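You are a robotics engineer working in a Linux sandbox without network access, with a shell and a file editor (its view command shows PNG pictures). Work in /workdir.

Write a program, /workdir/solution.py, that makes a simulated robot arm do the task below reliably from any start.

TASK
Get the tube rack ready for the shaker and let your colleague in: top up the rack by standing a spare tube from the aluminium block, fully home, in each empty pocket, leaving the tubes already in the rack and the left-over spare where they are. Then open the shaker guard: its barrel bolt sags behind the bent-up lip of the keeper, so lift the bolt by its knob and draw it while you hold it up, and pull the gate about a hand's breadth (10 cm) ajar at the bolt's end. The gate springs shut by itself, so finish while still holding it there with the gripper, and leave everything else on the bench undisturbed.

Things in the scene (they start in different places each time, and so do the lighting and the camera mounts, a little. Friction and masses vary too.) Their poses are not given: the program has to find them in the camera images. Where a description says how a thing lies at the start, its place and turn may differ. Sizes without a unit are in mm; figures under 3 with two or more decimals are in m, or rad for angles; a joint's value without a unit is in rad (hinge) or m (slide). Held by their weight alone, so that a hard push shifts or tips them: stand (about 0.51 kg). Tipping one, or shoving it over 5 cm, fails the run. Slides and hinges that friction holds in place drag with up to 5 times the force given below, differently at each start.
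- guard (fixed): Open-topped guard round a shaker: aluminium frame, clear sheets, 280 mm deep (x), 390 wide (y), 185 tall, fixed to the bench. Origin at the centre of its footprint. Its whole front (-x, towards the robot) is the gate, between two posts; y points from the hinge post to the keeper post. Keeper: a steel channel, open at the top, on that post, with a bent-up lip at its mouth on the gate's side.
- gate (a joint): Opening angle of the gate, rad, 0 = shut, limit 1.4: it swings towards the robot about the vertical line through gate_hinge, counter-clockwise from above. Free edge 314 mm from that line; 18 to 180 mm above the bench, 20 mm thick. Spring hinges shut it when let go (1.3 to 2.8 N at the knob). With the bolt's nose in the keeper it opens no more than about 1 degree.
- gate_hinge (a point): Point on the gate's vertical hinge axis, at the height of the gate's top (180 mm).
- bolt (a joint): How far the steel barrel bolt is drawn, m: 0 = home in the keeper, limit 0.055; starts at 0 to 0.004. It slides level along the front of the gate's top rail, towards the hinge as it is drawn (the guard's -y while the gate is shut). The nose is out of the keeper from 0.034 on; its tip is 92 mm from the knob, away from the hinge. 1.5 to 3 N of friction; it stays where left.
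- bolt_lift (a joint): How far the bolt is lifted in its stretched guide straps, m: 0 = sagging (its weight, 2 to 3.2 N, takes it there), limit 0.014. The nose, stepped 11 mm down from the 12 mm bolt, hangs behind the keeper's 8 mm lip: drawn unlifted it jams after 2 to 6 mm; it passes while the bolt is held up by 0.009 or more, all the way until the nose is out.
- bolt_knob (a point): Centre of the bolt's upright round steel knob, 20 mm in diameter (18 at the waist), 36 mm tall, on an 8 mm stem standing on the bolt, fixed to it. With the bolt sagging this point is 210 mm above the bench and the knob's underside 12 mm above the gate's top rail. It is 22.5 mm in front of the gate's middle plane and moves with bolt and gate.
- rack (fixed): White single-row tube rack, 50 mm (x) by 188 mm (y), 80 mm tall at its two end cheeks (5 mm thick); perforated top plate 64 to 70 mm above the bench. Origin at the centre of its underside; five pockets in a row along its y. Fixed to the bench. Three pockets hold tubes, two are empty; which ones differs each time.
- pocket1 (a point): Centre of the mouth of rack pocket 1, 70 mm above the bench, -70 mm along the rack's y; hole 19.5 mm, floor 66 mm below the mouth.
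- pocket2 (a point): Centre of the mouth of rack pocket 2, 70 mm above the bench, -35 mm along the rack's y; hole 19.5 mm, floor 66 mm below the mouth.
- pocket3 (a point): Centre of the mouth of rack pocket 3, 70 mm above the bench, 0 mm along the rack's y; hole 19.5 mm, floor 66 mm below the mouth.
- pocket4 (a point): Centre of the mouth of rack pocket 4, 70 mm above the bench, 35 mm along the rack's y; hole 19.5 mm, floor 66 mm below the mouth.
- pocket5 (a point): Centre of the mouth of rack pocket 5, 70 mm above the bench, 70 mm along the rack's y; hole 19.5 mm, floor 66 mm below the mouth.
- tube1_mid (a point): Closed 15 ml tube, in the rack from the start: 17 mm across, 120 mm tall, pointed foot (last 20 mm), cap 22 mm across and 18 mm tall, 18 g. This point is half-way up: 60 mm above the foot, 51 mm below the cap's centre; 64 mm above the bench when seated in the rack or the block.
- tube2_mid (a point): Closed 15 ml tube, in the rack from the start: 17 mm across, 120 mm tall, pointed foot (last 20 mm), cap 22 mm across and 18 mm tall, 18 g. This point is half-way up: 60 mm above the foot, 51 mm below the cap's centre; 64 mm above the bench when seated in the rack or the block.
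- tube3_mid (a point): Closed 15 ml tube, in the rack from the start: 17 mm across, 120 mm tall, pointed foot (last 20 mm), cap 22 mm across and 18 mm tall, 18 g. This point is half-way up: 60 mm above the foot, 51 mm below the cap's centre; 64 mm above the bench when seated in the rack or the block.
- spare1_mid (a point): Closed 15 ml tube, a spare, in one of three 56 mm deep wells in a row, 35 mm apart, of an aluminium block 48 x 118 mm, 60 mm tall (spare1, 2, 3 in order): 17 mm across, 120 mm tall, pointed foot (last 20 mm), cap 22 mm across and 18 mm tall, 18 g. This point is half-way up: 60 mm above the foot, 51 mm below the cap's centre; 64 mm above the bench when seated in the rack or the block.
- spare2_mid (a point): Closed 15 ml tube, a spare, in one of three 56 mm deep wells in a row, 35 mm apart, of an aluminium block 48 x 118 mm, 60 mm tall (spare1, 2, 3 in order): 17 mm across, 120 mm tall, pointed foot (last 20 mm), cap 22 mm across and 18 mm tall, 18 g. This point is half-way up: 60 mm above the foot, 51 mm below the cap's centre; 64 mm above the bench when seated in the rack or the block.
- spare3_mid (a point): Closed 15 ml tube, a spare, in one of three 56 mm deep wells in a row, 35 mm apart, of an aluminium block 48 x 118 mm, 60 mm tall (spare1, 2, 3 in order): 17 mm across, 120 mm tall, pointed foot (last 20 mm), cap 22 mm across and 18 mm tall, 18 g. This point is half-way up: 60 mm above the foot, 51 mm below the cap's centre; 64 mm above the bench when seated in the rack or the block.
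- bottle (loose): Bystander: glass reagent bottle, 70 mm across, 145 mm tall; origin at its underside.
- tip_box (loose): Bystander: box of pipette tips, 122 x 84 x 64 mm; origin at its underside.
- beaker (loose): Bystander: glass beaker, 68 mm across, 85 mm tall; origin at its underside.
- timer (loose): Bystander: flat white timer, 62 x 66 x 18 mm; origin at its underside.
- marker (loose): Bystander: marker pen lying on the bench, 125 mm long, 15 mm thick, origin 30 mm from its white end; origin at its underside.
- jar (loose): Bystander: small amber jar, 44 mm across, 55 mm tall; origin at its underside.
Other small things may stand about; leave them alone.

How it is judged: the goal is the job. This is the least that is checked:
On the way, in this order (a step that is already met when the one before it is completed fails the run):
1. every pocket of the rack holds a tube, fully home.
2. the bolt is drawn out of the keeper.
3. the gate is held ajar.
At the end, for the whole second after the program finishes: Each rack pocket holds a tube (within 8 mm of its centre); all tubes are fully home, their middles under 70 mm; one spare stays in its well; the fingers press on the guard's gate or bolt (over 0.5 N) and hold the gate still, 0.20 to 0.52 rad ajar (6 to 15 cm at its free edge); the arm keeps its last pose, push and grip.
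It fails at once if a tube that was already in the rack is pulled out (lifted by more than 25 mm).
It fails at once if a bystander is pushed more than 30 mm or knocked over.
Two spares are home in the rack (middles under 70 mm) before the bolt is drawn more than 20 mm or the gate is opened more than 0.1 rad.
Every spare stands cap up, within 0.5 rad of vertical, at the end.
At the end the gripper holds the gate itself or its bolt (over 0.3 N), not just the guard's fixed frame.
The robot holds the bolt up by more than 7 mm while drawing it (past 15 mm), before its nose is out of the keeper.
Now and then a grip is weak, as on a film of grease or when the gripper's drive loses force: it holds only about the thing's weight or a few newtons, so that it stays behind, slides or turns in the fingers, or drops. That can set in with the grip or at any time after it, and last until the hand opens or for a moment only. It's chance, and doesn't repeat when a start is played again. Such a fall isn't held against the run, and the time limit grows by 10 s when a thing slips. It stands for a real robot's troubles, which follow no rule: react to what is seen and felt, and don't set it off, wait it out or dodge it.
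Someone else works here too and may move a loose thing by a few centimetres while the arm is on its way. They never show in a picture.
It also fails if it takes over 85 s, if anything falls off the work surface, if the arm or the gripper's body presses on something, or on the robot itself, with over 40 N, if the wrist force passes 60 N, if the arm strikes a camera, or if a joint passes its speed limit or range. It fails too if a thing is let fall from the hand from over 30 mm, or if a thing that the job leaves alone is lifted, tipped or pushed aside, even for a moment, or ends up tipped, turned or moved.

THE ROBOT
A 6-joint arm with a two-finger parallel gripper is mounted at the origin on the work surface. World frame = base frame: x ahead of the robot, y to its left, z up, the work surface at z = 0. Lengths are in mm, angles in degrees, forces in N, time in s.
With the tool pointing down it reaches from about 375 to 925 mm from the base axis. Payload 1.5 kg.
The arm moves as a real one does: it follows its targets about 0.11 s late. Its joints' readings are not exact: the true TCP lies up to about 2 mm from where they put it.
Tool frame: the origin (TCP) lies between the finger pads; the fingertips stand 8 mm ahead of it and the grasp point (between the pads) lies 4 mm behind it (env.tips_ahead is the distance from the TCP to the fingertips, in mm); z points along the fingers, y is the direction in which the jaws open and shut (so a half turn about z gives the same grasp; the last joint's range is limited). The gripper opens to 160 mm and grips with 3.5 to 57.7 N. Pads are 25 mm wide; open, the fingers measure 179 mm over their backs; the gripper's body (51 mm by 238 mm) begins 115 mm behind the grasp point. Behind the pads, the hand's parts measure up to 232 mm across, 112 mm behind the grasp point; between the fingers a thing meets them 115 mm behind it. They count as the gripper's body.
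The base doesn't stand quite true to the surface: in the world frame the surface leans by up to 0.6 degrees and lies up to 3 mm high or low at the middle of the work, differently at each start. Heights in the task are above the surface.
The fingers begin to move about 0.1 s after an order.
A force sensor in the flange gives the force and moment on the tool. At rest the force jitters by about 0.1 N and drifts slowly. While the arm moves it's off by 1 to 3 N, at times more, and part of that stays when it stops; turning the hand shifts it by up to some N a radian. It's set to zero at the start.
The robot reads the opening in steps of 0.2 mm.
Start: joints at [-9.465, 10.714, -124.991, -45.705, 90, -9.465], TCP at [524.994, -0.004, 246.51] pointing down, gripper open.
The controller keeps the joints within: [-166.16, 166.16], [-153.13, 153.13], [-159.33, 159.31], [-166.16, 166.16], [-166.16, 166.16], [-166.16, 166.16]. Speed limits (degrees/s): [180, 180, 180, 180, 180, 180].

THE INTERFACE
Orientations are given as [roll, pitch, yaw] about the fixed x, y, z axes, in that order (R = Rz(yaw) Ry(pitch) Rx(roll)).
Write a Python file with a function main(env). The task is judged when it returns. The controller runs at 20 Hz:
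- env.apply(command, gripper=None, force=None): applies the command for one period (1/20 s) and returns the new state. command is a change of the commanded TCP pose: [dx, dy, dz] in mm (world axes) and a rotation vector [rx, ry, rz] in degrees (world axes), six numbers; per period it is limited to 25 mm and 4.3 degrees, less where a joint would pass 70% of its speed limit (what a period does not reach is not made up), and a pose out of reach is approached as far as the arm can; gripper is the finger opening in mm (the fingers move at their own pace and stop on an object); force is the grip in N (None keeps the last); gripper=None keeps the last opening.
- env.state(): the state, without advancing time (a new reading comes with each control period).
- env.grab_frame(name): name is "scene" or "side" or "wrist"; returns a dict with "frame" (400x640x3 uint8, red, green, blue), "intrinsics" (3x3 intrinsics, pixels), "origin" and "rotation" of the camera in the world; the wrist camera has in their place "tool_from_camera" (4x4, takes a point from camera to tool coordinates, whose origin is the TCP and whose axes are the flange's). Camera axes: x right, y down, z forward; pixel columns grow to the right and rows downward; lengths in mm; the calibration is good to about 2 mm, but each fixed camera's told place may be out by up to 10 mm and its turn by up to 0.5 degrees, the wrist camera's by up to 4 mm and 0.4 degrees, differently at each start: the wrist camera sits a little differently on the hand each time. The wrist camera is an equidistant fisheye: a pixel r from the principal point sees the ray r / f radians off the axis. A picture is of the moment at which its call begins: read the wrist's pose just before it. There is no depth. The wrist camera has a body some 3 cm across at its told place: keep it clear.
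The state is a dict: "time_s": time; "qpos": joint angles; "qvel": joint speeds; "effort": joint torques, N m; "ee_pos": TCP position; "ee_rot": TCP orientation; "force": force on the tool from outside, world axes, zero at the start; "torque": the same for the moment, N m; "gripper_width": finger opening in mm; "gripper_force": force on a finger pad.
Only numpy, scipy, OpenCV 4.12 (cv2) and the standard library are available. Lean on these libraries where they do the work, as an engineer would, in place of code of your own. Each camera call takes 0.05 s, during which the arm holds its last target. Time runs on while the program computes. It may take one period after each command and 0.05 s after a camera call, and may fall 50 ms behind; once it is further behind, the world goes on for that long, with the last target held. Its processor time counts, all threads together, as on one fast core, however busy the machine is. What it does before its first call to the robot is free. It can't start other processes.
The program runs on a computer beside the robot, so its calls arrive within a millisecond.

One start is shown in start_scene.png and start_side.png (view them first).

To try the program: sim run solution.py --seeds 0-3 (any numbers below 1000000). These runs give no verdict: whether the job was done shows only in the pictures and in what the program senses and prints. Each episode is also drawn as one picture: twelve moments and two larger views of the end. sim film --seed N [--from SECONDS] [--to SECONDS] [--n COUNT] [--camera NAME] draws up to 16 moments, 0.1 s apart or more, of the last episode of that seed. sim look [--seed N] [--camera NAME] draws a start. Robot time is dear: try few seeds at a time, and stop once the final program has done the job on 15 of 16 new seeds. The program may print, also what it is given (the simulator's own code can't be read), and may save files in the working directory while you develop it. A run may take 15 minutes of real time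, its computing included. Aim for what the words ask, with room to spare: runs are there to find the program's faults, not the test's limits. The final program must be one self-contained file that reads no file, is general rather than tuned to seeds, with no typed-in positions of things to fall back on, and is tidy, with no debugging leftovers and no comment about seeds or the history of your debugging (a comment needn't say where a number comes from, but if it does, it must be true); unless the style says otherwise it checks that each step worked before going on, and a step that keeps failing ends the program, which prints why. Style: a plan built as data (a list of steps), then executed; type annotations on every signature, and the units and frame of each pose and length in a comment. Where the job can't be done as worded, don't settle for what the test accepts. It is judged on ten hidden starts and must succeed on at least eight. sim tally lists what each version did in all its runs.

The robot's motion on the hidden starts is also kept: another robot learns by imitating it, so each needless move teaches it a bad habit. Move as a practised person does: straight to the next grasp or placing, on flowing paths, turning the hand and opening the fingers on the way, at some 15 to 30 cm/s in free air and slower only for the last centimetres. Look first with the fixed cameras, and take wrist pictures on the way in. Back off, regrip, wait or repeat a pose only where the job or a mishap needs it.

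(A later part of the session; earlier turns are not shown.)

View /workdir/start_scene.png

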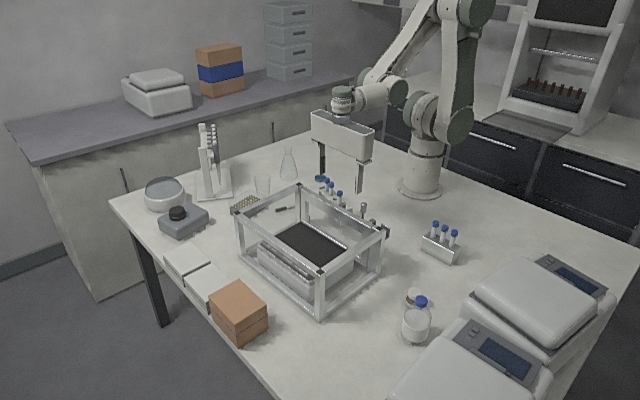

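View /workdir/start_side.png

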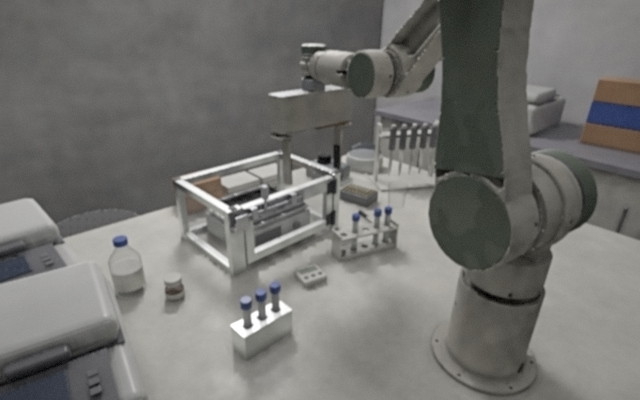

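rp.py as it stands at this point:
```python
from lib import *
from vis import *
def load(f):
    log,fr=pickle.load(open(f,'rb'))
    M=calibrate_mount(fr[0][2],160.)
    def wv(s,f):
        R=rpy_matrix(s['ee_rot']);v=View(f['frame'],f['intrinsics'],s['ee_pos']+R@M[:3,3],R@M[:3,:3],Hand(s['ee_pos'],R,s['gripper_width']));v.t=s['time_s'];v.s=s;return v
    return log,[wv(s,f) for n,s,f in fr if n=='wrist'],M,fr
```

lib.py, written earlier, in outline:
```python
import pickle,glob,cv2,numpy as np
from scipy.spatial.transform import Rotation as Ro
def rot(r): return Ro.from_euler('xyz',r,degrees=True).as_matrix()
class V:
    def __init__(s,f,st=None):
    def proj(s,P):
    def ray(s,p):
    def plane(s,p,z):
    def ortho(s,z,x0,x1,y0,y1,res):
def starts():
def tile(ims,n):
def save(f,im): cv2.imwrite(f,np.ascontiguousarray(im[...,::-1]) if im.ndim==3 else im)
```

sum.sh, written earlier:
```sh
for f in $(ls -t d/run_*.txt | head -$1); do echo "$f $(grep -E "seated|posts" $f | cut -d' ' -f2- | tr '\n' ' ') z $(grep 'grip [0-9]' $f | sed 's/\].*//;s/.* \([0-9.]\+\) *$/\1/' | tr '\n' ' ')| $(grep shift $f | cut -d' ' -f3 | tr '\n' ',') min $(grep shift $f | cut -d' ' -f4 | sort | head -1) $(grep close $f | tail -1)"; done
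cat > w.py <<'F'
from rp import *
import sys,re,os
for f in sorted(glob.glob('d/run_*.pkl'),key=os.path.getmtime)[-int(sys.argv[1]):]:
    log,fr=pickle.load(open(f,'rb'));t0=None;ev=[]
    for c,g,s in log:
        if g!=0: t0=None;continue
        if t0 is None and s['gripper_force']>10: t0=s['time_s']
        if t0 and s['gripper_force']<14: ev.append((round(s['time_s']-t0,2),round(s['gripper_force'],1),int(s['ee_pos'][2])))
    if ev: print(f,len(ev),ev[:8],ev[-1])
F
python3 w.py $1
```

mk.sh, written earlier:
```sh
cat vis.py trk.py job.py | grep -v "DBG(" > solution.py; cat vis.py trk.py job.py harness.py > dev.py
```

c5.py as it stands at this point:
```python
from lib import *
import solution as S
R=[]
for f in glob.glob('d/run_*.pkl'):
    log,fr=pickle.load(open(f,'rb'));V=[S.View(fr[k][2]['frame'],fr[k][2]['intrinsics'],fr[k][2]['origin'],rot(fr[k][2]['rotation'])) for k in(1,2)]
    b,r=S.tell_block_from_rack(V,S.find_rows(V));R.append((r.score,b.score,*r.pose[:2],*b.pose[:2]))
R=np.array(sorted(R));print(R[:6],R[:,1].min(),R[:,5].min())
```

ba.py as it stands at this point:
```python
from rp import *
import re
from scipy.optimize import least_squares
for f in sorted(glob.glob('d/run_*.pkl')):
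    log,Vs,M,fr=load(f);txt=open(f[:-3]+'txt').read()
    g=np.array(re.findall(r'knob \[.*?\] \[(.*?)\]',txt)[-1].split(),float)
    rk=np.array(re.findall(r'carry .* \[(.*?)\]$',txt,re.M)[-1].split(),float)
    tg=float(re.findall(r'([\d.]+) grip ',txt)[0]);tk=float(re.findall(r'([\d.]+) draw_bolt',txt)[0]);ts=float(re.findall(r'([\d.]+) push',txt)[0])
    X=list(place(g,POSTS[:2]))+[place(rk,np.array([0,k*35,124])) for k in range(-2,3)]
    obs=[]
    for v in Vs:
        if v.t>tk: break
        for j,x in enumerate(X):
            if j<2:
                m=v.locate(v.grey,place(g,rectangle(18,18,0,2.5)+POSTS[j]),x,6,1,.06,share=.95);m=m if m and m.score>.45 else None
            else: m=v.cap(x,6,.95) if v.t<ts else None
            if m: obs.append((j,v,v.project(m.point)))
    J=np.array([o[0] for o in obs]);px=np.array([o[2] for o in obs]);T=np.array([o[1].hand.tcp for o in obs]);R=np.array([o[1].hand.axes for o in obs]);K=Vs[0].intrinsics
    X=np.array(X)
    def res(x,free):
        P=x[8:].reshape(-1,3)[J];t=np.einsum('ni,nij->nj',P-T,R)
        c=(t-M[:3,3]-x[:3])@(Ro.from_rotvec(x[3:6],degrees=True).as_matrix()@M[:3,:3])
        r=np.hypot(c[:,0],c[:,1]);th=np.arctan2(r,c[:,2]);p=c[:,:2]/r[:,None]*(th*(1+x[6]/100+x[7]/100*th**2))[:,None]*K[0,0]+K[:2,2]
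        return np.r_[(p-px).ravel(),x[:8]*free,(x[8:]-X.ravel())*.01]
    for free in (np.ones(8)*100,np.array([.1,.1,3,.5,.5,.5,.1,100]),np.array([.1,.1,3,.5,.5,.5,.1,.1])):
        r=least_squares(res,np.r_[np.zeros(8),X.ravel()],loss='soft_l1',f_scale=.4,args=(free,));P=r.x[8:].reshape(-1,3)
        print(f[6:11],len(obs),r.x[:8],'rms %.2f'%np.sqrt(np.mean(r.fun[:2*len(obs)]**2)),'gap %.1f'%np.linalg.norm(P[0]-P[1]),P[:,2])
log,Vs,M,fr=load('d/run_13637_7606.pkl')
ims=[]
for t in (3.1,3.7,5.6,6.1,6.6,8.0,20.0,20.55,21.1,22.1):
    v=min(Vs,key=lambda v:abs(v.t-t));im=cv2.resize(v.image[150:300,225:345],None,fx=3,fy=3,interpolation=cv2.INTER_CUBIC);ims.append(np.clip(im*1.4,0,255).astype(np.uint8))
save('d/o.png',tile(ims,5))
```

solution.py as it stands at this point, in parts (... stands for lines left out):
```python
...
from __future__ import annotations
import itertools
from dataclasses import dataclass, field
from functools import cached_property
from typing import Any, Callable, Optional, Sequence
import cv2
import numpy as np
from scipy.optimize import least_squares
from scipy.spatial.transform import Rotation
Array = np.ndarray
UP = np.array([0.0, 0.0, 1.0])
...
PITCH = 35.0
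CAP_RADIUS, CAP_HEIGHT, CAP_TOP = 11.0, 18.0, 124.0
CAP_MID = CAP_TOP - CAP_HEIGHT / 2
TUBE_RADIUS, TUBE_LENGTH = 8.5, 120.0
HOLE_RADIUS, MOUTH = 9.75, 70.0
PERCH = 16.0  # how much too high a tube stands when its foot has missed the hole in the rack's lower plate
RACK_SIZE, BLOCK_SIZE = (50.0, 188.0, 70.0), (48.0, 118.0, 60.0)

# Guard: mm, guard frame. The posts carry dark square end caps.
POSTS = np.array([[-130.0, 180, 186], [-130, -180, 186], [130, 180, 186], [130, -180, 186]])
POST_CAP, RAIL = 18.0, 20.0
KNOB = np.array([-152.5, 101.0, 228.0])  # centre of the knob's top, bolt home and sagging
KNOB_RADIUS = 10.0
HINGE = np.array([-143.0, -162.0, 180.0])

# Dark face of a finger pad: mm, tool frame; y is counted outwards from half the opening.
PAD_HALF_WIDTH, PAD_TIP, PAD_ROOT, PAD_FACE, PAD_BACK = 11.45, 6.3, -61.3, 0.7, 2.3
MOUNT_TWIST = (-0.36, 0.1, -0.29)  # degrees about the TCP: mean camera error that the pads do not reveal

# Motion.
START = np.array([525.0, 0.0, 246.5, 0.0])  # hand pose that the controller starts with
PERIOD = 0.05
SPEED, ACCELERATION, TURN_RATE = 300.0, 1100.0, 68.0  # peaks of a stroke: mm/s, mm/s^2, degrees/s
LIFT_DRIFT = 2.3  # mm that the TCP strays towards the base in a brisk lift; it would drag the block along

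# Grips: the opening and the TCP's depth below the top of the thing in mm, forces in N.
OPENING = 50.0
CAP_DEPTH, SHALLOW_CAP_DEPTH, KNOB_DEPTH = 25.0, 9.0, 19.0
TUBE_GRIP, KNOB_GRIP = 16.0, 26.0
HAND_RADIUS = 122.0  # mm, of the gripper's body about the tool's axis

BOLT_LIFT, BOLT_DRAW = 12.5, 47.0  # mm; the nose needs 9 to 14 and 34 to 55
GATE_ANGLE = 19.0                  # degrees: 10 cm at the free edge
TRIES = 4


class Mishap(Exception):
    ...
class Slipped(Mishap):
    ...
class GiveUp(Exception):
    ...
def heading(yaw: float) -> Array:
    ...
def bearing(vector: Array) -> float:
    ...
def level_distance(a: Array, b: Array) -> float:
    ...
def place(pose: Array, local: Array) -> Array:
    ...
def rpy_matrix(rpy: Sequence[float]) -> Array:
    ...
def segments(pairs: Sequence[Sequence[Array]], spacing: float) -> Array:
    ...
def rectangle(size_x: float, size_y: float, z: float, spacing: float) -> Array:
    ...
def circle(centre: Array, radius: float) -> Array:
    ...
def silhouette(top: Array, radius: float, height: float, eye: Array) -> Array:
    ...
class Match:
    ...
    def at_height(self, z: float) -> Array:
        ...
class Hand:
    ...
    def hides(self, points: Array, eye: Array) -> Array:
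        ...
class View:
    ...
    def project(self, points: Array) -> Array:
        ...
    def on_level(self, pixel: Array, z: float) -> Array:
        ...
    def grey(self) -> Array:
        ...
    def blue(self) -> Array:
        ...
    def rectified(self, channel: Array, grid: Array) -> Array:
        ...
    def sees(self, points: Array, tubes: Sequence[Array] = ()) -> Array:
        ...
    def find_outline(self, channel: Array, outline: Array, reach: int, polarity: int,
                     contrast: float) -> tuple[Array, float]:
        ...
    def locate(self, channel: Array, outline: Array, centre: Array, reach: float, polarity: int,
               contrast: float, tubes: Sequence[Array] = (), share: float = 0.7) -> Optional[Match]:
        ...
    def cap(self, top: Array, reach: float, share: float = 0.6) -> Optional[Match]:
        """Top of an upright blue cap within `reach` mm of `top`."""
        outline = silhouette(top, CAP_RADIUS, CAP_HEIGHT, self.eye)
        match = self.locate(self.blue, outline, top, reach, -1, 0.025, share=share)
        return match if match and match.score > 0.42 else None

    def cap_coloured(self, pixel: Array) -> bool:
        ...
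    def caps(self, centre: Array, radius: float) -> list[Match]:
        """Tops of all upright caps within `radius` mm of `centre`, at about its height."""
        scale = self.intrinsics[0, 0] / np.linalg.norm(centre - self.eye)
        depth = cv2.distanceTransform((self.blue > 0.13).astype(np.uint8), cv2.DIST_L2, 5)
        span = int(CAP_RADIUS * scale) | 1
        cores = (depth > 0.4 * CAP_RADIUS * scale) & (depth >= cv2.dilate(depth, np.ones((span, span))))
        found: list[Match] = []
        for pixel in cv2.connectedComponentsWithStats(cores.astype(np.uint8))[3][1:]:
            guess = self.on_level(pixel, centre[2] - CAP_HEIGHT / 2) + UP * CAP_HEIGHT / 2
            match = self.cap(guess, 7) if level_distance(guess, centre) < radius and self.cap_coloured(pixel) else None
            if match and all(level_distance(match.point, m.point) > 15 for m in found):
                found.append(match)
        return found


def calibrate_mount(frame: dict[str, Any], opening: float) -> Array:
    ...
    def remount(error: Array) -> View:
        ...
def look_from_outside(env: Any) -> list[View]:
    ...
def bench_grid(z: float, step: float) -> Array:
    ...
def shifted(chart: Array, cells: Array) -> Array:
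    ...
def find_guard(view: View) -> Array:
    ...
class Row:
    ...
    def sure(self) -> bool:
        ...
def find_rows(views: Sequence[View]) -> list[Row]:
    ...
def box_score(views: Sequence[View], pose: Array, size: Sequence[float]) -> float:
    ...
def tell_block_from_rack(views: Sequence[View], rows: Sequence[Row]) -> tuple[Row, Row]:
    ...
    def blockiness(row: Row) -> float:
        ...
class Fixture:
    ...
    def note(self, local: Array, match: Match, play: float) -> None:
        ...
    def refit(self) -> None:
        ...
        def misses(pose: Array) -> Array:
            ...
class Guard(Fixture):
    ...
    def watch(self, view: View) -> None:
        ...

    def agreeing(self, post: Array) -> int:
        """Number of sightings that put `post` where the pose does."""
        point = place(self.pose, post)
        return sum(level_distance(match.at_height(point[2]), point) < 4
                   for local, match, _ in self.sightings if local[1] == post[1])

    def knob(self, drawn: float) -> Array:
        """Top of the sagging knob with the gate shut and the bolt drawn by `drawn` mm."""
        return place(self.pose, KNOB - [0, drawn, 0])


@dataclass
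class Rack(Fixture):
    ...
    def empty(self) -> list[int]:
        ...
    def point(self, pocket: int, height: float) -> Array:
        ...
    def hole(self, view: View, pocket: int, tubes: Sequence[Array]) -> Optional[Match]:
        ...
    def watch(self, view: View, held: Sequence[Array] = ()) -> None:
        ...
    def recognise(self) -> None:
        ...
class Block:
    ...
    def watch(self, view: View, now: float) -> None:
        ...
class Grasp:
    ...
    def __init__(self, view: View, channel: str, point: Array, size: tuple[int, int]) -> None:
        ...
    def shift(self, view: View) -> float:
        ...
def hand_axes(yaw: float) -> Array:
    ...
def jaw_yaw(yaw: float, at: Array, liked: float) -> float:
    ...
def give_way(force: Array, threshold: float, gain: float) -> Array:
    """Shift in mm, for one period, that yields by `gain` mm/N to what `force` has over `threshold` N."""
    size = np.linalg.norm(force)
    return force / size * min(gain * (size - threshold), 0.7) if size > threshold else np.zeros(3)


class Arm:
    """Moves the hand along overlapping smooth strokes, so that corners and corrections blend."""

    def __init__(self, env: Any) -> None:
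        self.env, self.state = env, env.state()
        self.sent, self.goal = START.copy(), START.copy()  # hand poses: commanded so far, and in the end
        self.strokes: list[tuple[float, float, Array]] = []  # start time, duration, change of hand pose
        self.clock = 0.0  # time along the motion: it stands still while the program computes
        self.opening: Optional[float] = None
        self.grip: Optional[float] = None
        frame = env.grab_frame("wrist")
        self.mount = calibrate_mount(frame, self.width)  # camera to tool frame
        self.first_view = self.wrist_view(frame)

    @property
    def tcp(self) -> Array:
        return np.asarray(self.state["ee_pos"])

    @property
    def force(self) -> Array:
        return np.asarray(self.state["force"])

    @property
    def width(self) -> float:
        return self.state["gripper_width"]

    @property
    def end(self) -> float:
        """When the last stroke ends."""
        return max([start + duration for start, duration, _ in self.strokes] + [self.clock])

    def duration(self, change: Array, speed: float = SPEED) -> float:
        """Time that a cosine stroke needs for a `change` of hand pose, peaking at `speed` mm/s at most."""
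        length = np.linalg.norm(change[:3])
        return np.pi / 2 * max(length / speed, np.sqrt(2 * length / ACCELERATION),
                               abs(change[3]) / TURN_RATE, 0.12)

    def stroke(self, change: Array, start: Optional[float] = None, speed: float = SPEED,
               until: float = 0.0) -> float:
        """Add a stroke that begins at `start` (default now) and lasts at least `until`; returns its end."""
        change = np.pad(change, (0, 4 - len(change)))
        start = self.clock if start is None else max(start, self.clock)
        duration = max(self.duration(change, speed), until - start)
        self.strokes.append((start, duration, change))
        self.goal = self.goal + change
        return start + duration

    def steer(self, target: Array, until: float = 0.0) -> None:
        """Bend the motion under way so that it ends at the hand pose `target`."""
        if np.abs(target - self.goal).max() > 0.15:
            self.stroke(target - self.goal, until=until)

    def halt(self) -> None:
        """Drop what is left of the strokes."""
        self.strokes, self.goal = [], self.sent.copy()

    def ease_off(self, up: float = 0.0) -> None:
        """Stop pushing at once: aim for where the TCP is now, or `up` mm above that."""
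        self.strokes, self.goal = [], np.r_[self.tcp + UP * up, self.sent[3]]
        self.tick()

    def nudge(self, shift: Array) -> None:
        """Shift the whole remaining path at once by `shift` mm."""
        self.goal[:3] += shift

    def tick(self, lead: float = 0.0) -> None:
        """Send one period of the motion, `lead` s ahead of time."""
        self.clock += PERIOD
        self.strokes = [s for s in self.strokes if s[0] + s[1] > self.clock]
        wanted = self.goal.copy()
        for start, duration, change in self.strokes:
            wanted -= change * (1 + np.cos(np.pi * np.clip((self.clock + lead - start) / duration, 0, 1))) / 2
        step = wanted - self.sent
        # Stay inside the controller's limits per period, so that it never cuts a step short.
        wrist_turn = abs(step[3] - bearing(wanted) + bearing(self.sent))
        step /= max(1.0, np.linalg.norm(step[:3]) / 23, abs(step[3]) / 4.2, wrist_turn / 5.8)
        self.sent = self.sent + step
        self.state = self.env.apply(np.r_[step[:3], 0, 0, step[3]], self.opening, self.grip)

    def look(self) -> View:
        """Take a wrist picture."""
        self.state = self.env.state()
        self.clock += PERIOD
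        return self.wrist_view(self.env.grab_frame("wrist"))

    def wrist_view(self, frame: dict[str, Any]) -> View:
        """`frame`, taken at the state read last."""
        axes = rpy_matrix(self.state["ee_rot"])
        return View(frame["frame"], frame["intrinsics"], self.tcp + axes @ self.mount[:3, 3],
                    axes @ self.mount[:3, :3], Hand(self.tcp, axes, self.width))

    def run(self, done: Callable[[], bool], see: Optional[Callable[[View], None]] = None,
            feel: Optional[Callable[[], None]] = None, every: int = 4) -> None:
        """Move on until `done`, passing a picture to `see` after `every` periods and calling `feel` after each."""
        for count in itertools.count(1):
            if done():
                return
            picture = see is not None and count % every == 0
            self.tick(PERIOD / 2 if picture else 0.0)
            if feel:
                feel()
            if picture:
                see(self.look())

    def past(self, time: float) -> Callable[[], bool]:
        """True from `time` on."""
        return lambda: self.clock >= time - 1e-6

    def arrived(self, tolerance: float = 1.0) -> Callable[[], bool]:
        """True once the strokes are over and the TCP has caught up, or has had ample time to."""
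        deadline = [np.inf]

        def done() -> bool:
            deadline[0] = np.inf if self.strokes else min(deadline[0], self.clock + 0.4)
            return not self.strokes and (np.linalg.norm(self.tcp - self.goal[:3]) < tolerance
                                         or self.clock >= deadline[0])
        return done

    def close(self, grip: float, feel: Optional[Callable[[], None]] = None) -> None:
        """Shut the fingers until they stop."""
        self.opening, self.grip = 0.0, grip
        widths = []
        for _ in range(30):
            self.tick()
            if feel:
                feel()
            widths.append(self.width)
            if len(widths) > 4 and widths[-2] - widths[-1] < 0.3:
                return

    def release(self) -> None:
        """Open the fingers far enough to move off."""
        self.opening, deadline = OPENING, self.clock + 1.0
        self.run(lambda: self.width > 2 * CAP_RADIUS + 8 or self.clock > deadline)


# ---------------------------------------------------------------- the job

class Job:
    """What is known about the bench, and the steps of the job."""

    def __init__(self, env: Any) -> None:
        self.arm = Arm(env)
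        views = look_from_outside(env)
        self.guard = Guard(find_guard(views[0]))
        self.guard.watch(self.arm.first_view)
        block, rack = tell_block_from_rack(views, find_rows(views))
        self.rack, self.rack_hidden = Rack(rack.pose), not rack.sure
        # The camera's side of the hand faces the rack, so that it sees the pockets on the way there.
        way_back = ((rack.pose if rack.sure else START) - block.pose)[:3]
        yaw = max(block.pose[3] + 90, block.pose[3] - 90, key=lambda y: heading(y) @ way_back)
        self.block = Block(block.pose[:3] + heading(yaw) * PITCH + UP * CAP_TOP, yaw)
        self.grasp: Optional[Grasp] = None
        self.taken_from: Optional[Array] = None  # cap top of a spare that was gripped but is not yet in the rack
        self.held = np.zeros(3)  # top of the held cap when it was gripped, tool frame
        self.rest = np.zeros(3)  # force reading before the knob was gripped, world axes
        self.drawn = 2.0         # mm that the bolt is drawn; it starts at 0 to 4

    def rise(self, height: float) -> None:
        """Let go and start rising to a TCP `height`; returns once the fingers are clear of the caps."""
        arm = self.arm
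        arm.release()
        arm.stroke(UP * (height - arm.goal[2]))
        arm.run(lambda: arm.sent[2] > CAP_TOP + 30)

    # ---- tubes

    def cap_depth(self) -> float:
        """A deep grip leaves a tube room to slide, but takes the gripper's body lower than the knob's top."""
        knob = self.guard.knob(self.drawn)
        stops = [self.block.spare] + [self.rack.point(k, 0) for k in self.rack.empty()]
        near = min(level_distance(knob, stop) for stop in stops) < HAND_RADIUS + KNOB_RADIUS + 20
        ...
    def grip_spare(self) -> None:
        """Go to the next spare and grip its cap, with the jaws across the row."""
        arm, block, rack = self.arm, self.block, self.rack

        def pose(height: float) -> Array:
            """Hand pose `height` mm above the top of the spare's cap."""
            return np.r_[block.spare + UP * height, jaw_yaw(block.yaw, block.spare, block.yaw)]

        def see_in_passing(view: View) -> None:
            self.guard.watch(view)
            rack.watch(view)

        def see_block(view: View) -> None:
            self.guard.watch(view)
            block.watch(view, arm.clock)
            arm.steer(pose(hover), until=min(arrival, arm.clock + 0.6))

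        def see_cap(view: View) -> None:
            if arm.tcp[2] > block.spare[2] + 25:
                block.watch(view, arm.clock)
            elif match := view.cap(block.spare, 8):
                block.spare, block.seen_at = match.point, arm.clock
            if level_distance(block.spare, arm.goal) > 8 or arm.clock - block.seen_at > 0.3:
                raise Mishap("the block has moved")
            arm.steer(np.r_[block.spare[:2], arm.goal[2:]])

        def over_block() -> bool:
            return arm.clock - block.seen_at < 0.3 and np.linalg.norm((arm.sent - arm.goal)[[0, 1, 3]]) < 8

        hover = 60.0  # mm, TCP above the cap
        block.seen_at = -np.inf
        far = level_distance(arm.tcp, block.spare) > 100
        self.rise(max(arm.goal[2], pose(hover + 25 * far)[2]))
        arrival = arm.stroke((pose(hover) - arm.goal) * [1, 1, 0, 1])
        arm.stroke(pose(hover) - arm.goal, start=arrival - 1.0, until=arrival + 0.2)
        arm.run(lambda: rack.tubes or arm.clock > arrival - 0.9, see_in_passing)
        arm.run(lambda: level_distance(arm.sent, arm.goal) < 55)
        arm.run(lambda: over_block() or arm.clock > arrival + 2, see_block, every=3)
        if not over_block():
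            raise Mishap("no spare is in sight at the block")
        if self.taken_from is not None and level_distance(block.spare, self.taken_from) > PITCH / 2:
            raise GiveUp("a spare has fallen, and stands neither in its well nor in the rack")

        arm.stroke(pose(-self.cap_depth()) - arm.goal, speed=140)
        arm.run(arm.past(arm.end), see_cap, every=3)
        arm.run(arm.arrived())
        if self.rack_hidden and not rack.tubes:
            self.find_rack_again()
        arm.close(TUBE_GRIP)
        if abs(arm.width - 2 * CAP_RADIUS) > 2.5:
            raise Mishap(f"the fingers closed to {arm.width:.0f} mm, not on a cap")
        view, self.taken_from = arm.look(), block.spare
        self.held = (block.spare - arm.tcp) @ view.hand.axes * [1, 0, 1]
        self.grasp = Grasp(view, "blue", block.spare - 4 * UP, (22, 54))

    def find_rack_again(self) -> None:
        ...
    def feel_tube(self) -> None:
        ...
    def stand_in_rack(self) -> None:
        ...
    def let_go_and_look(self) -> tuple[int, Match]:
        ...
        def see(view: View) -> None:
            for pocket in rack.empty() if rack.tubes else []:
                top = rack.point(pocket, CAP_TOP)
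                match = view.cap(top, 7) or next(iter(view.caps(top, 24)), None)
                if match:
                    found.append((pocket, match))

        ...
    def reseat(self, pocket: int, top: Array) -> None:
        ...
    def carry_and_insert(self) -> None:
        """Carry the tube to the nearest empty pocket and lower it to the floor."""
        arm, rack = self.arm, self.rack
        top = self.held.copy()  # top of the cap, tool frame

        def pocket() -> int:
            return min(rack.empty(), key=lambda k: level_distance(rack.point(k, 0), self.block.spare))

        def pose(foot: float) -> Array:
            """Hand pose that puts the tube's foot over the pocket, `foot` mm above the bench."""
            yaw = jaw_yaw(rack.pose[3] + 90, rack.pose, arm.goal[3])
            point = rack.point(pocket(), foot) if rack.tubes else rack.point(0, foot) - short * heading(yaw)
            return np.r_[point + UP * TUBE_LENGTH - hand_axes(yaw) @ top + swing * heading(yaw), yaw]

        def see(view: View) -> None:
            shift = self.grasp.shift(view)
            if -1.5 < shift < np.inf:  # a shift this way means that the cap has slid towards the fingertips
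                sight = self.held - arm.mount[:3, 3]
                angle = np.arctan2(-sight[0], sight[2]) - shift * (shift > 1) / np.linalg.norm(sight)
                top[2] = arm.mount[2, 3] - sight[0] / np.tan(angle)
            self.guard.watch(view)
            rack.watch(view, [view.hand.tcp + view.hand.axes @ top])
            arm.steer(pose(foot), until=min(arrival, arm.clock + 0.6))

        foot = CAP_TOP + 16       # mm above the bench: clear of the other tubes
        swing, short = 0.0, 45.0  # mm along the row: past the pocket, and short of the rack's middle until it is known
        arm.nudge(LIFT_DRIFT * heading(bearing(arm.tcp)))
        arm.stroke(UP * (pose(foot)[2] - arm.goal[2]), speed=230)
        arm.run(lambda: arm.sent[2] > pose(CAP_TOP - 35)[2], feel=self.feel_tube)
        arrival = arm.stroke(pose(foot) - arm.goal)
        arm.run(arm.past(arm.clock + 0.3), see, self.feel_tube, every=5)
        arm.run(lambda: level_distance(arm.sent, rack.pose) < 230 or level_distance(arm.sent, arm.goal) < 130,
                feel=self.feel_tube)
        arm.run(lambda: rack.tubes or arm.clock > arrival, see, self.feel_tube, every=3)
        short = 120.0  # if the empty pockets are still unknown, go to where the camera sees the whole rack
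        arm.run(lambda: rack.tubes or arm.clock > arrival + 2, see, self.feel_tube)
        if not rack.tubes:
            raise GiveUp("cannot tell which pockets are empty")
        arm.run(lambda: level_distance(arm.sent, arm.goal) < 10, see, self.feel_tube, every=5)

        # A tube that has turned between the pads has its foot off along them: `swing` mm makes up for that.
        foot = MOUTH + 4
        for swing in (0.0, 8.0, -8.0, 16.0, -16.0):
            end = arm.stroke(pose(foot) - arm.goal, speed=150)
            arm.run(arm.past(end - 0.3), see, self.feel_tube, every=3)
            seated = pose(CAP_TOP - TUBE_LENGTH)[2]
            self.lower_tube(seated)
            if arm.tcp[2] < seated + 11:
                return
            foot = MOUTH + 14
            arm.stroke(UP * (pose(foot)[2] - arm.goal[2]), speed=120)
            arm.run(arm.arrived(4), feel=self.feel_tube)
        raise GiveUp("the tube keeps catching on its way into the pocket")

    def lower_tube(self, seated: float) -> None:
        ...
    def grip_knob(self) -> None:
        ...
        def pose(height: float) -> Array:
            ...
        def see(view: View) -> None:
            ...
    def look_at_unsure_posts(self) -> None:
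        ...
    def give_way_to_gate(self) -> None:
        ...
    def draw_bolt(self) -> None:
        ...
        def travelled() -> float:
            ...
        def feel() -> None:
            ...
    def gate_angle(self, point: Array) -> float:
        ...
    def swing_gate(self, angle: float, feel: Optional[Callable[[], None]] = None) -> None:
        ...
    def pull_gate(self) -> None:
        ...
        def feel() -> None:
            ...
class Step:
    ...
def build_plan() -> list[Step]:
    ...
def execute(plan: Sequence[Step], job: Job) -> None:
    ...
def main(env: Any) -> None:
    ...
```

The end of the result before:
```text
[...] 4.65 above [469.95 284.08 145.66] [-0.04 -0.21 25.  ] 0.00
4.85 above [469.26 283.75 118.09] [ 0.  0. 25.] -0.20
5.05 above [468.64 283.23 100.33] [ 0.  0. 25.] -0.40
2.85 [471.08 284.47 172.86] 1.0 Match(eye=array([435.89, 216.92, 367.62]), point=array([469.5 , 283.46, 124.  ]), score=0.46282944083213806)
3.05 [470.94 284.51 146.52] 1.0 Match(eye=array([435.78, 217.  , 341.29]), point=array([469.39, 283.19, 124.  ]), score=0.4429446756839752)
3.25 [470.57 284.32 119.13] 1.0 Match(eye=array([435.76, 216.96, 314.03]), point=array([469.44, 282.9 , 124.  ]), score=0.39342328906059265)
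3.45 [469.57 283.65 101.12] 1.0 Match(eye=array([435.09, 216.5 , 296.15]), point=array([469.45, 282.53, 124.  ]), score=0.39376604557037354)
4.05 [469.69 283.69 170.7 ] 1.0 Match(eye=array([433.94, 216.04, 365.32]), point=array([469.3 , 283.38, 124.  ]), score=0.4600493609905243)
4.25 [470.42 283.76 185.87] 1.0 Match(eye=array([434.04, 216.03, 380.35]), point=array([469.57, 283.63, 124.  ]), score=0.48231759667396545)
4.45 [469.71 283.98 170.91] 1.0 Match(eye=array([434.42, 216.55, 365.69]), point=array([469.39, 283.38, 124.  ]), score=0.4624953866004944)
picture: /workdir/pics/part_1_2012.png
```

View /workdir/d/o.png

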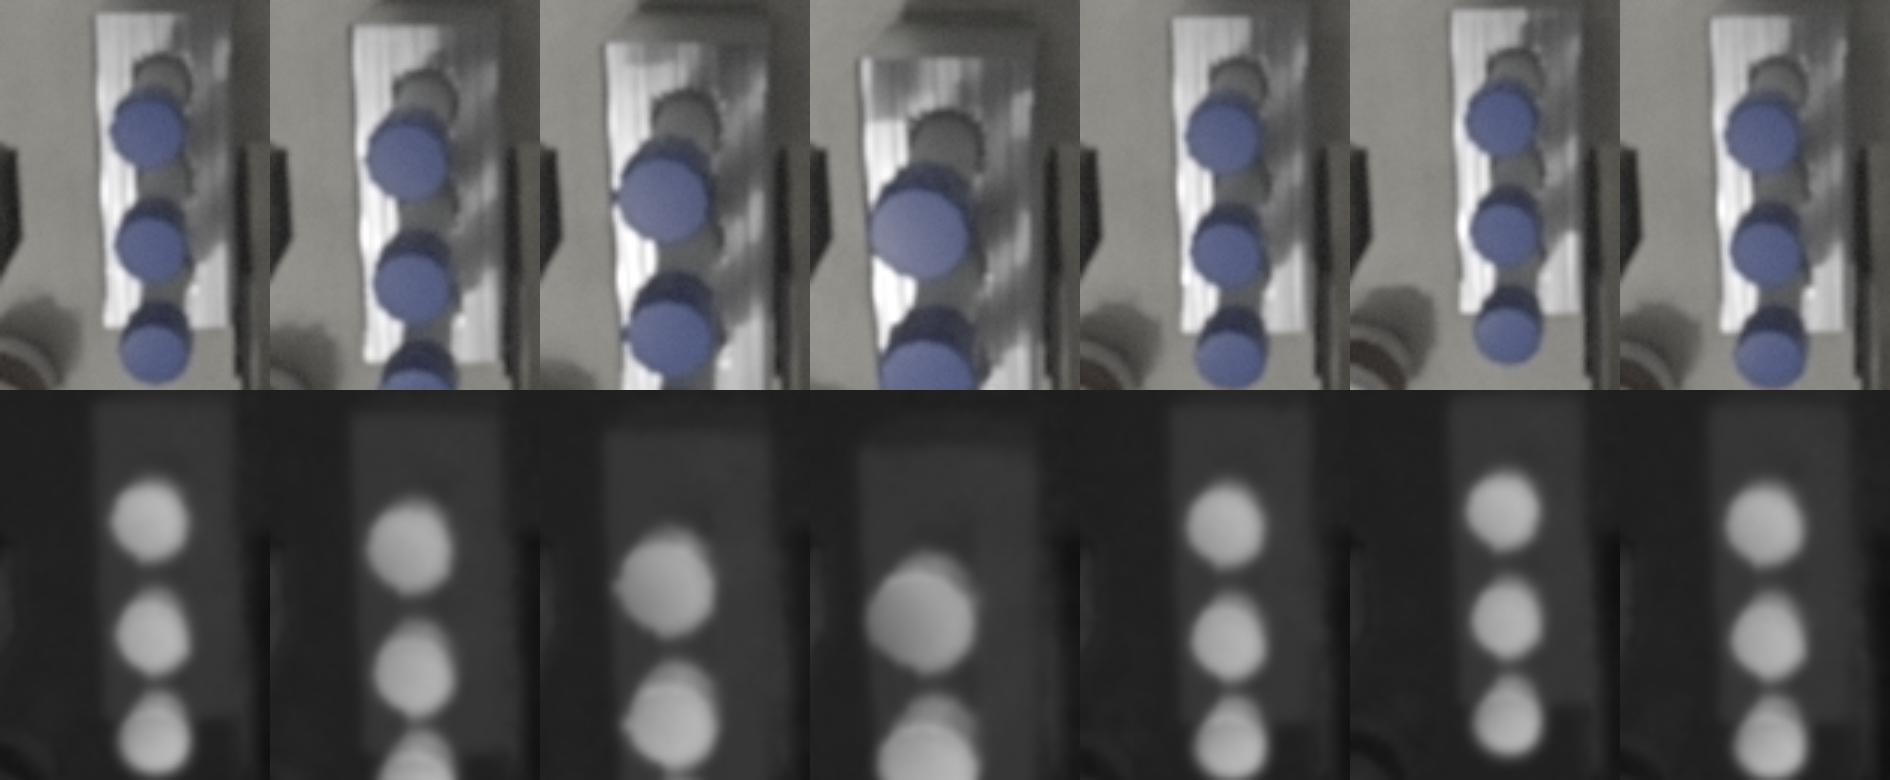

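```bash
cd /workdir; cat > c6.py <<'E'
from rp import *
import re
T={c:[] for c in(.025,.01)};F={c:[] for c in T};G={c:[] for c in T};B=[]
rng=np.random.default_rng(0)
for f in glob.glob('d/run_*.pkl'):
    t=open(f[:-3]+'txt').read();log,Vs,M,fr=load(f)
    g=re.findall(r'([\d.]+) grip [\d.]+ \[.*?\] \[(.*?)\]',t)
    if '13783' in f: g=[('8','469.5 283 124')]
    if not g: continue
    tg=float(g[0][0]);p=np.array(g[0][1].split(),float)
    for v in Vs:
        if v.t<tg-.2 and level_distance(v.hand.tcp,p)<40:
            B.append(cv2.getRectSubPix(v.blue,(3,3),tuple(v.project(p))).mean())
            side=v.hand.axes[:,1]*[1,1,0]
            for c in T:
                for L,q in((T,p),(F,p+side*20),(G,p+v.hand.axes[:,0]*[1,1,0]*40)):
                    m=v.locate(v.blue,silhouette(q,11,18,v.eye),q,7,-1,c,share=.6)
                    if m: L[c].append(m.score)
for c in T: print(c,'true',np.percentile(T[c],[0,1,5,50]),'beside',np.percentile(F[c],[50,95,100]),'empty',np.percentile(G[c],[50,95,100]))
print(np.percentile(B,[0,1,5,50]),len(B))
E
python3 c6.py
```

View /workdir/pics/part_1_2012.png

```text
0.025 true [0.38 0.39 0.46 0.57] beside [-0.    0.03  0.05] empty [0.02 0.6  0.67]
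0.01 true [0.5  0.56 0.63 0.72] beside [-0.    0.06  0.09] empty [0.05 0.74 0.8 ]
[0.02 0.22 0.28 0.37] 253
```

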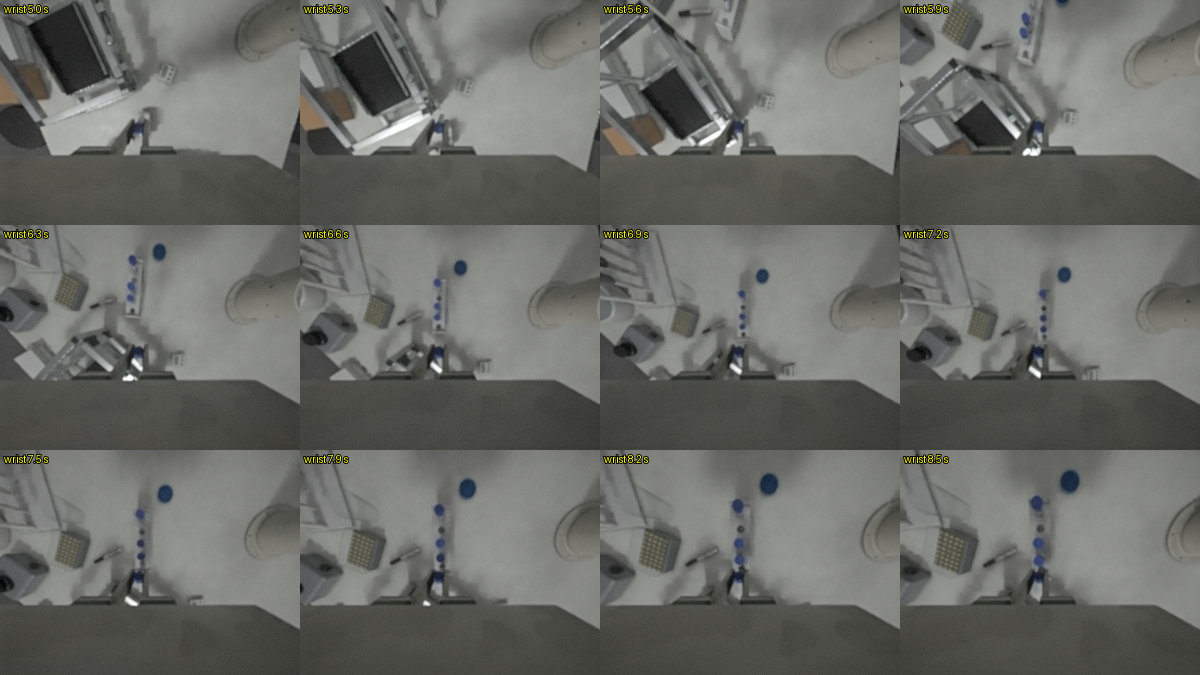

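```bash
cd /workdir; sim film --seed 2012 --from 4.0 --to 11.5 --n 16 --camera side; sim film --seed 2012 --from 8.6 --to 10.6 --n 8 --camera wrist
```

```text
picture: /workdir/pics/part_2_2012.png
picture: /workdir/pics/part_3_2012.png
```

View /workdir/pics/part_2_2012.png

View /workdir/pics/part_3_2012.png

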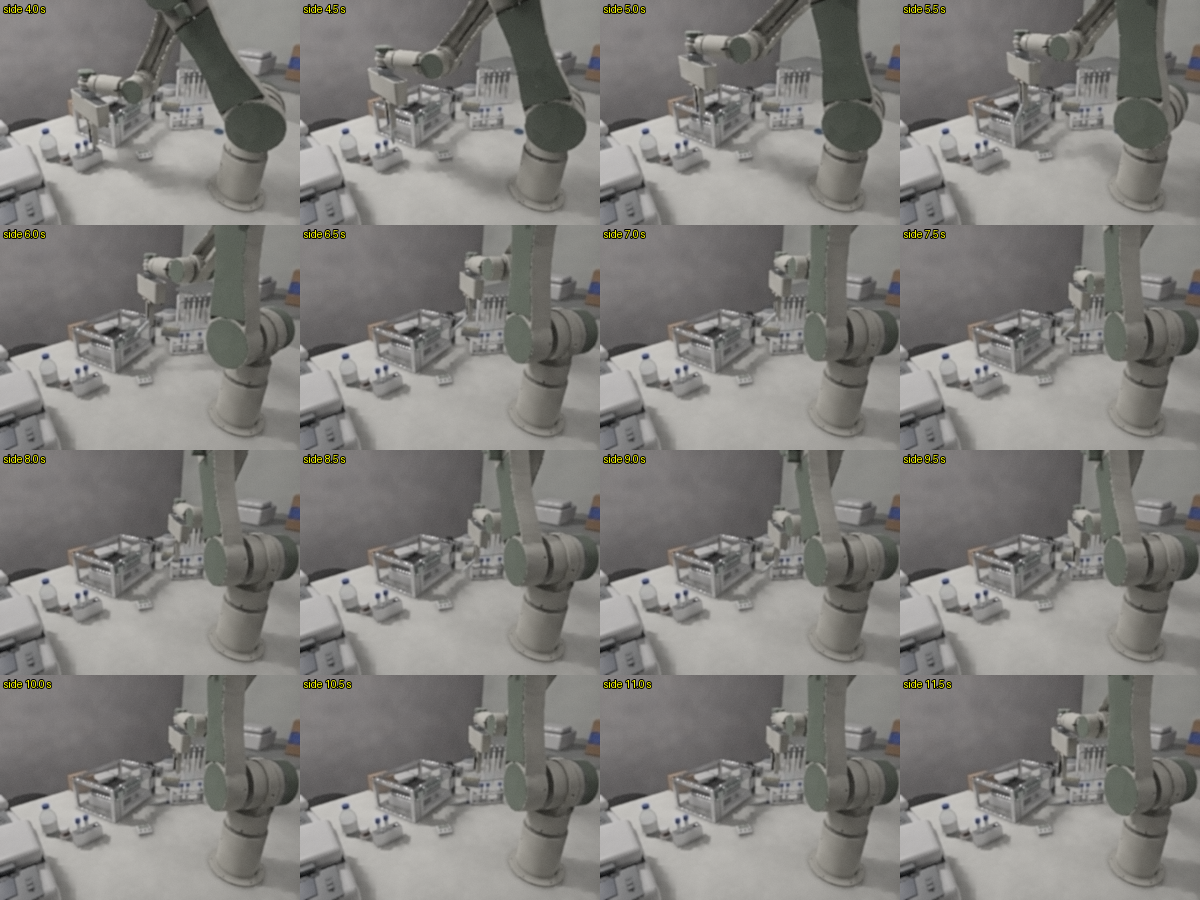

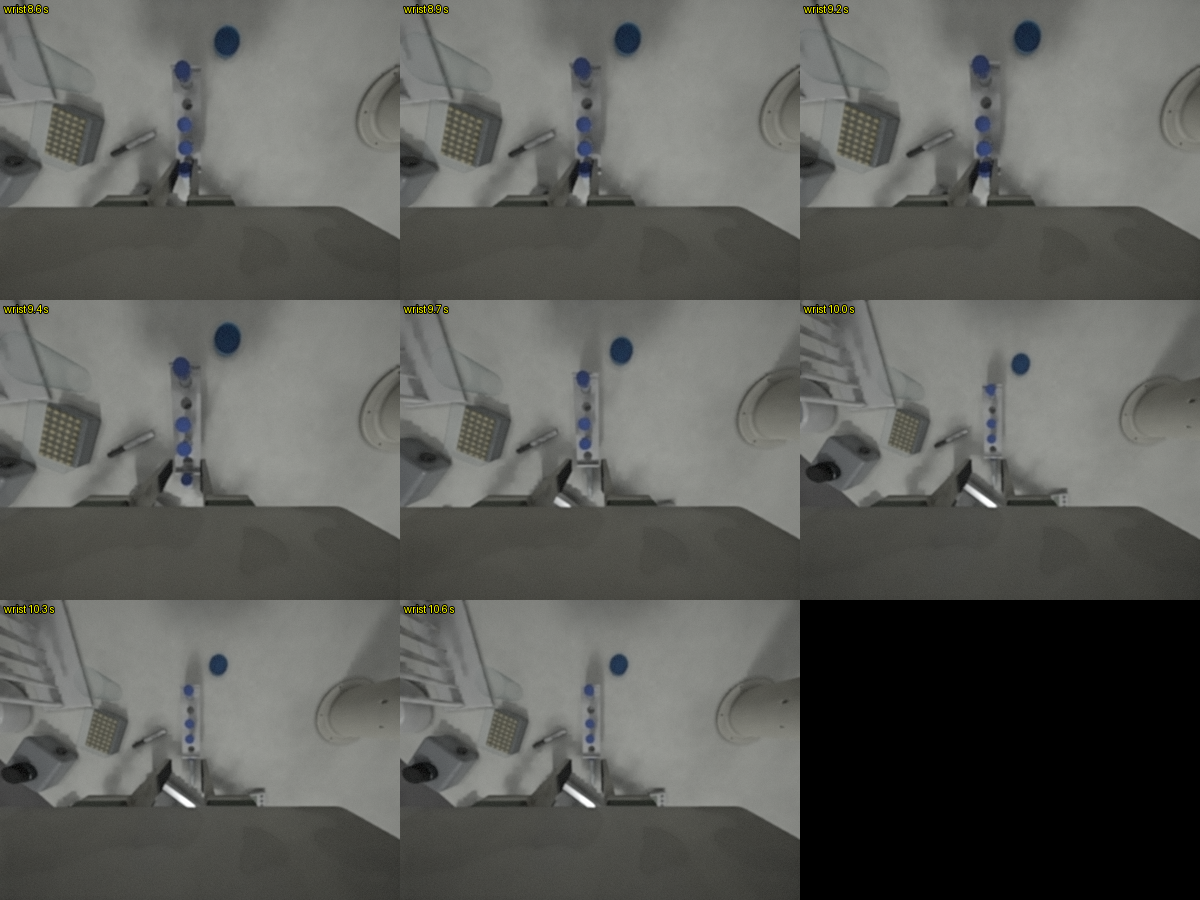

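```bash
cd /workdir; python3 - <<'E'
def edit(fn,pairs):
    s=open(fn).read()
    for a,b in pairs:
        assert a in s,a
        s=s.replace(a,b)
    open(fn,'w').write(s)
edit('vis.py',[("reach, -1, 0.025, share=share)\n        return match if match and match.score > 0.42","reach, -1, 0.01, share=share)\n        return match if match and match.score > 0.36"),
("(self.blue > 0.13)","(self.blue > 0.11)"),
("HINGE = np.array([-143.0, -162.0, 180.0])\n","HINGE = np.array([-143.0, -162.0, 180.0])\nGUARD_EXTENT = np.array([[-175.0, -200.0], [145.0, 210.0]])  # least and greatest x, y, with bolt and keeper\n"),
("HAND_RADIUS =","HAND_RADIUS ="),
("LIFT_DRIFT =","BERTH = 60.0  # mm by which the TCP keeps clear of the guard when it passes lower than the knob\nLIFT_DRIFT ="),
])
edit('trk.py',[('''    def knob(self''','''    def clearance(self, points: Array) -> Array:
        """Distance of world points from the guard, seen from above."""
        local = (points - self.pose[:3]) @ np.array([heading(self.pose[3]), heading(self.pose[3] + 90)]).T
        return np.linalg.norm(local - np.clip(local, *GUARD_EXTENT), axis=-1)

    def bow(self, start: Array, end: Array) -> Array:
        """Least sideways bow, at mid-way, that takes a stroke from `start` to `end` round the guard."""
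        phase = np.linspace(0, np.pi, 40)[:, None]
        line = start + (end - start) * (1 - np.cos(phase)) / 2
        wanted = np.full(len(line), BERTH)
        for point in (start, end):  # an end that is close to the guard is left or neared at a slant
            slant = self.clearance(point) - 5 + 0.3 * np.linalg.norm(line - point, axis=1)
            wanted = np.minimum(wanted, slant)
        for depth in np.arange(0, 121, 5):
            bow = -depth * heading(self.pose[3])
            if (self.clearance(line + bow * np.sin(phase) ** 2) >= wanted).all():
                break
        return bow

    def knob(self''')])
edit('job.py',[('''    # ---- tubes
''','''    def traverse(self, change: Array) -> float:
        """Start a stroke of the hand pose by `change` across the bench, round the guard; returns when it ends."""
        arm = self.arm
        bow = self.guard.bow(arm.goal[:3], (arm.goal + change)[:3])
        DBG('bow', bow)
        end = arm.stroke(change)
        middle = arm.stroke(bow, until=(arm.clock + end) / 2)
        return max(end, arm.stroke(-bow, start=middle, until=end))

    # ---- tubes
'''),
("arrival = arm.stroke((pose(hover) - arm.goal) * [1, 1, 0, 1])","arrival = self.traverse((pose(hover) - arm.goal) * [1, 1, 0, 1])"),
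("arrival = arm.stroke(pose(foot) - arm.goal)","arrival = self.traverse(pose(foot) - arm.goal)"),
("view.cap(top, 7) or next(iter(view.caps(top, 24)), None)","next(iter(view.caps(top, 24)), None) or view.cap(top, 7)"),
])
E
bash mk.sh; awk 'length>120' solution.py; cat > c7.py <<'E'
from lib import *
import solution as S,re,os,sys
R=[]
for f in sorted(glob.glob('d/run_*.pkl'),key=os.path.getmtime)[-int(sys.argv[1]):]:
    t=open(f[:-3]+'txt').read();k=re.findall(r'knob \[.*?\] \[(.*?)\]',t)
    if not k: continue
    g=S.Guard(np.array(k[-1].split(),float));log,fr=pickle.load(open(f,'rb'))
    tk=float(re.findall(r"([\d.]+) grip.(?:the bolt|knob)",t)[0])
    P=np.array([s['ee_pos'] for _,o,s in log if s['time_s']<tk and (o==0 or s['ee_pos'][2]<238) and s['time_s']>1.2])
    R.append((g.clearance(P).min().round(),f[6:11]))
print([(int(a),b) for a,b in sorted(R)[:10]])
E
python3 c7.py 100; sim run dev.py --seeds 2003,2012,36,2009 | grep -v -E "drawn|printed"; python3 c7.py 4; for f in $(ls -t d/run_*.txt | head -4); do echo $f; grep -E "bow|home" $f; done; bash sum.sh 4
```

```text
[(32, '13781'), (51, '13542'), (52, '13927'), (68, '13595'), (70, '13706'), (72, '13664'), (73, '13606'), (73, '13632'), (80, '13625'), (81, '13784')]
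seed 2003: ran (31.22 s, 0.27 s of it while the program computed)
  peaks (forces smoothed over 0.04 s; joint_speed as a share of its limit): {'wrist_N': 14.51, 'joint_speed': 0.5}
    Trying again to stand the second spare in the rack: the tube slipped out of the fingers.
    The rack is full and the gate is held ajar.
    tag 13783_7715 t 29.8167
seed 2012: ran (27.4 s, 0.3 s of it while the program computed)
  peaks (forces smoothed over 0.04 s; joint_speed as a share of its limit): {'wrist_N': 26.13, 'joint_speed': 0.54}
    The rack is full and the gate is held ajar.
    tag 13555_7740 t 26.0
seed 36: ran (26.28 s, 0.28 s of it while the program computed)
  peaks (forces smoothed over 0.04 s; joint_speed as a share of its limit): {'wrist_N': 24.44, 'joint_speed': 0.54}
    The rack is full and the gate is held ajar.
    tag 13664_7838 t 24.8833
seed 2009: ran (26.02 s, 0.28 s of it while the program computed)
  peaks (forces smoothed over 0.04 s; joint_speed as a share of its limit): {'wrist_N': 12.22, 'joint_speed': 0.54}
    The rack is full and the gate is held ajar.
    tag 13763_7482 t 24.625
4 run
[(54, '13555'), (84, '13763'), (87, '13664'), (125, '13783')]
d/run_13555_7740.txt
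0.00 bow [-96.58 -25.91  -0.  ]
4.40 bow [-115.95  -30.92   -0.  ]
9.15 home [ 475.83 -196.26  104.18] [-3.22  1.15 -0.  ] 0.66
9.35 bow [-101.42  -27.17   -0.  ]
14.20 bow [-96.59 -25.87  -0.  ]
19.55 home [ 416.77 -283.19  109.32] [-1.57  2.11  0.  ] 0.70
d/run_13783_7715.txt
0.00 bow [ 0. -0.  0.]
4.67 bow [ 0. -0.  0.]
9.52 home [ 405.58 -245.03  102.84] [-0.63 -1.04 -0.  ] 0.67
9.72 bow [ 0. -0.  0.]
14.72 bow [ 0. -0.  0.]
17.07 bow [ 0. -0.  0.]
22.37 home [ 401.95 -314.32  103.16] [-0.9  -1.48 -0.  ] 0.68
d/run_13664_7838.txt
0.00 bow [-4.95  0.69 -0.  ]
4.58 bow [ 0. -0.  0.]
8.68 home [438.04 -89.53 117.84] [-0.2   3.64  0.  ] 0.72
8.83 bow [ 0. -0.  0.]
12.93 bow [ 0. -0.  0.]
17.88 home [ 407.31 -225.77  102.34] [-1.77  2.6   0.  ] 0.73
d/run_13763_7482.txt
0.00 bow [0. 0. 0.]
3.88 bow [0. 0. 0.]
8.43 home [ 461.15 -170.32  114.27] [-0.04 -1.45  0.  ] 0.70
8.57 bow [0. 0. 0.]
12.82 bow [0. 0. 0.]
17.73 home [ 458.08 -205.17   98.15] [-0.07 -1.45  0.  ] 0.71
d/run_13555_7740.txt seated 1.32 seated 1.73 posts [4, 5]  z 99.42 99.26 | 0,1,1,1,1,1,3,3,3,3,3,3,3,0,0, min 0.60 22.75 close 19.60 [ 0.63 -0.14 -0.23]
d/run_13783_7715.txt seated 3.02 seated 3.90 posts [9, 5]  z 99.2 99.31 99.16 | 0,0,0,0,0,0,0,0,0,0,0,0,0,0,0, min 0.84 26.32 close 19.60 [ 0.78 -0.13 -0.48]
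d/run_13664_7838.txt seated -0.48 seated -0.13 posts [6, 11]  z 115.3 99.36 | 0,0,0,0,0,0,0,0,0,-1,-1,-1,0,0, min 0.85 21.38 close 19.60 [ 0.44 -1.34 -0.24]
d/run_13763_7482.txt seated -3.31 seated -3.42 posts [9, 7]  z 115.15 99.39 | 1,1,1,1,0,0,1,1,1,1,0,0,0,0, min 0.93 21.18 close 19.60 [-1.25 -0.75  0.91]
d/run_13783_7715.pkl 8 [(0.2, 5.0, 99), (0.25, 1.0, 99), (0.3, 0.8, 101), (0.35, 0.7, 106), (0.4, 0.7, 112), (0.45, 0.7, 120), (0.5, 0.0, 130), (0.55, 0.0, 140)] (0.55, 0.0, 140)
d/run_13555_7740.pkl 3 [(0.55, 3.7, 140), (0.6, 2.1, 151), (0.65, 2.0, 162)] (0.65, 2.0, 162)
```

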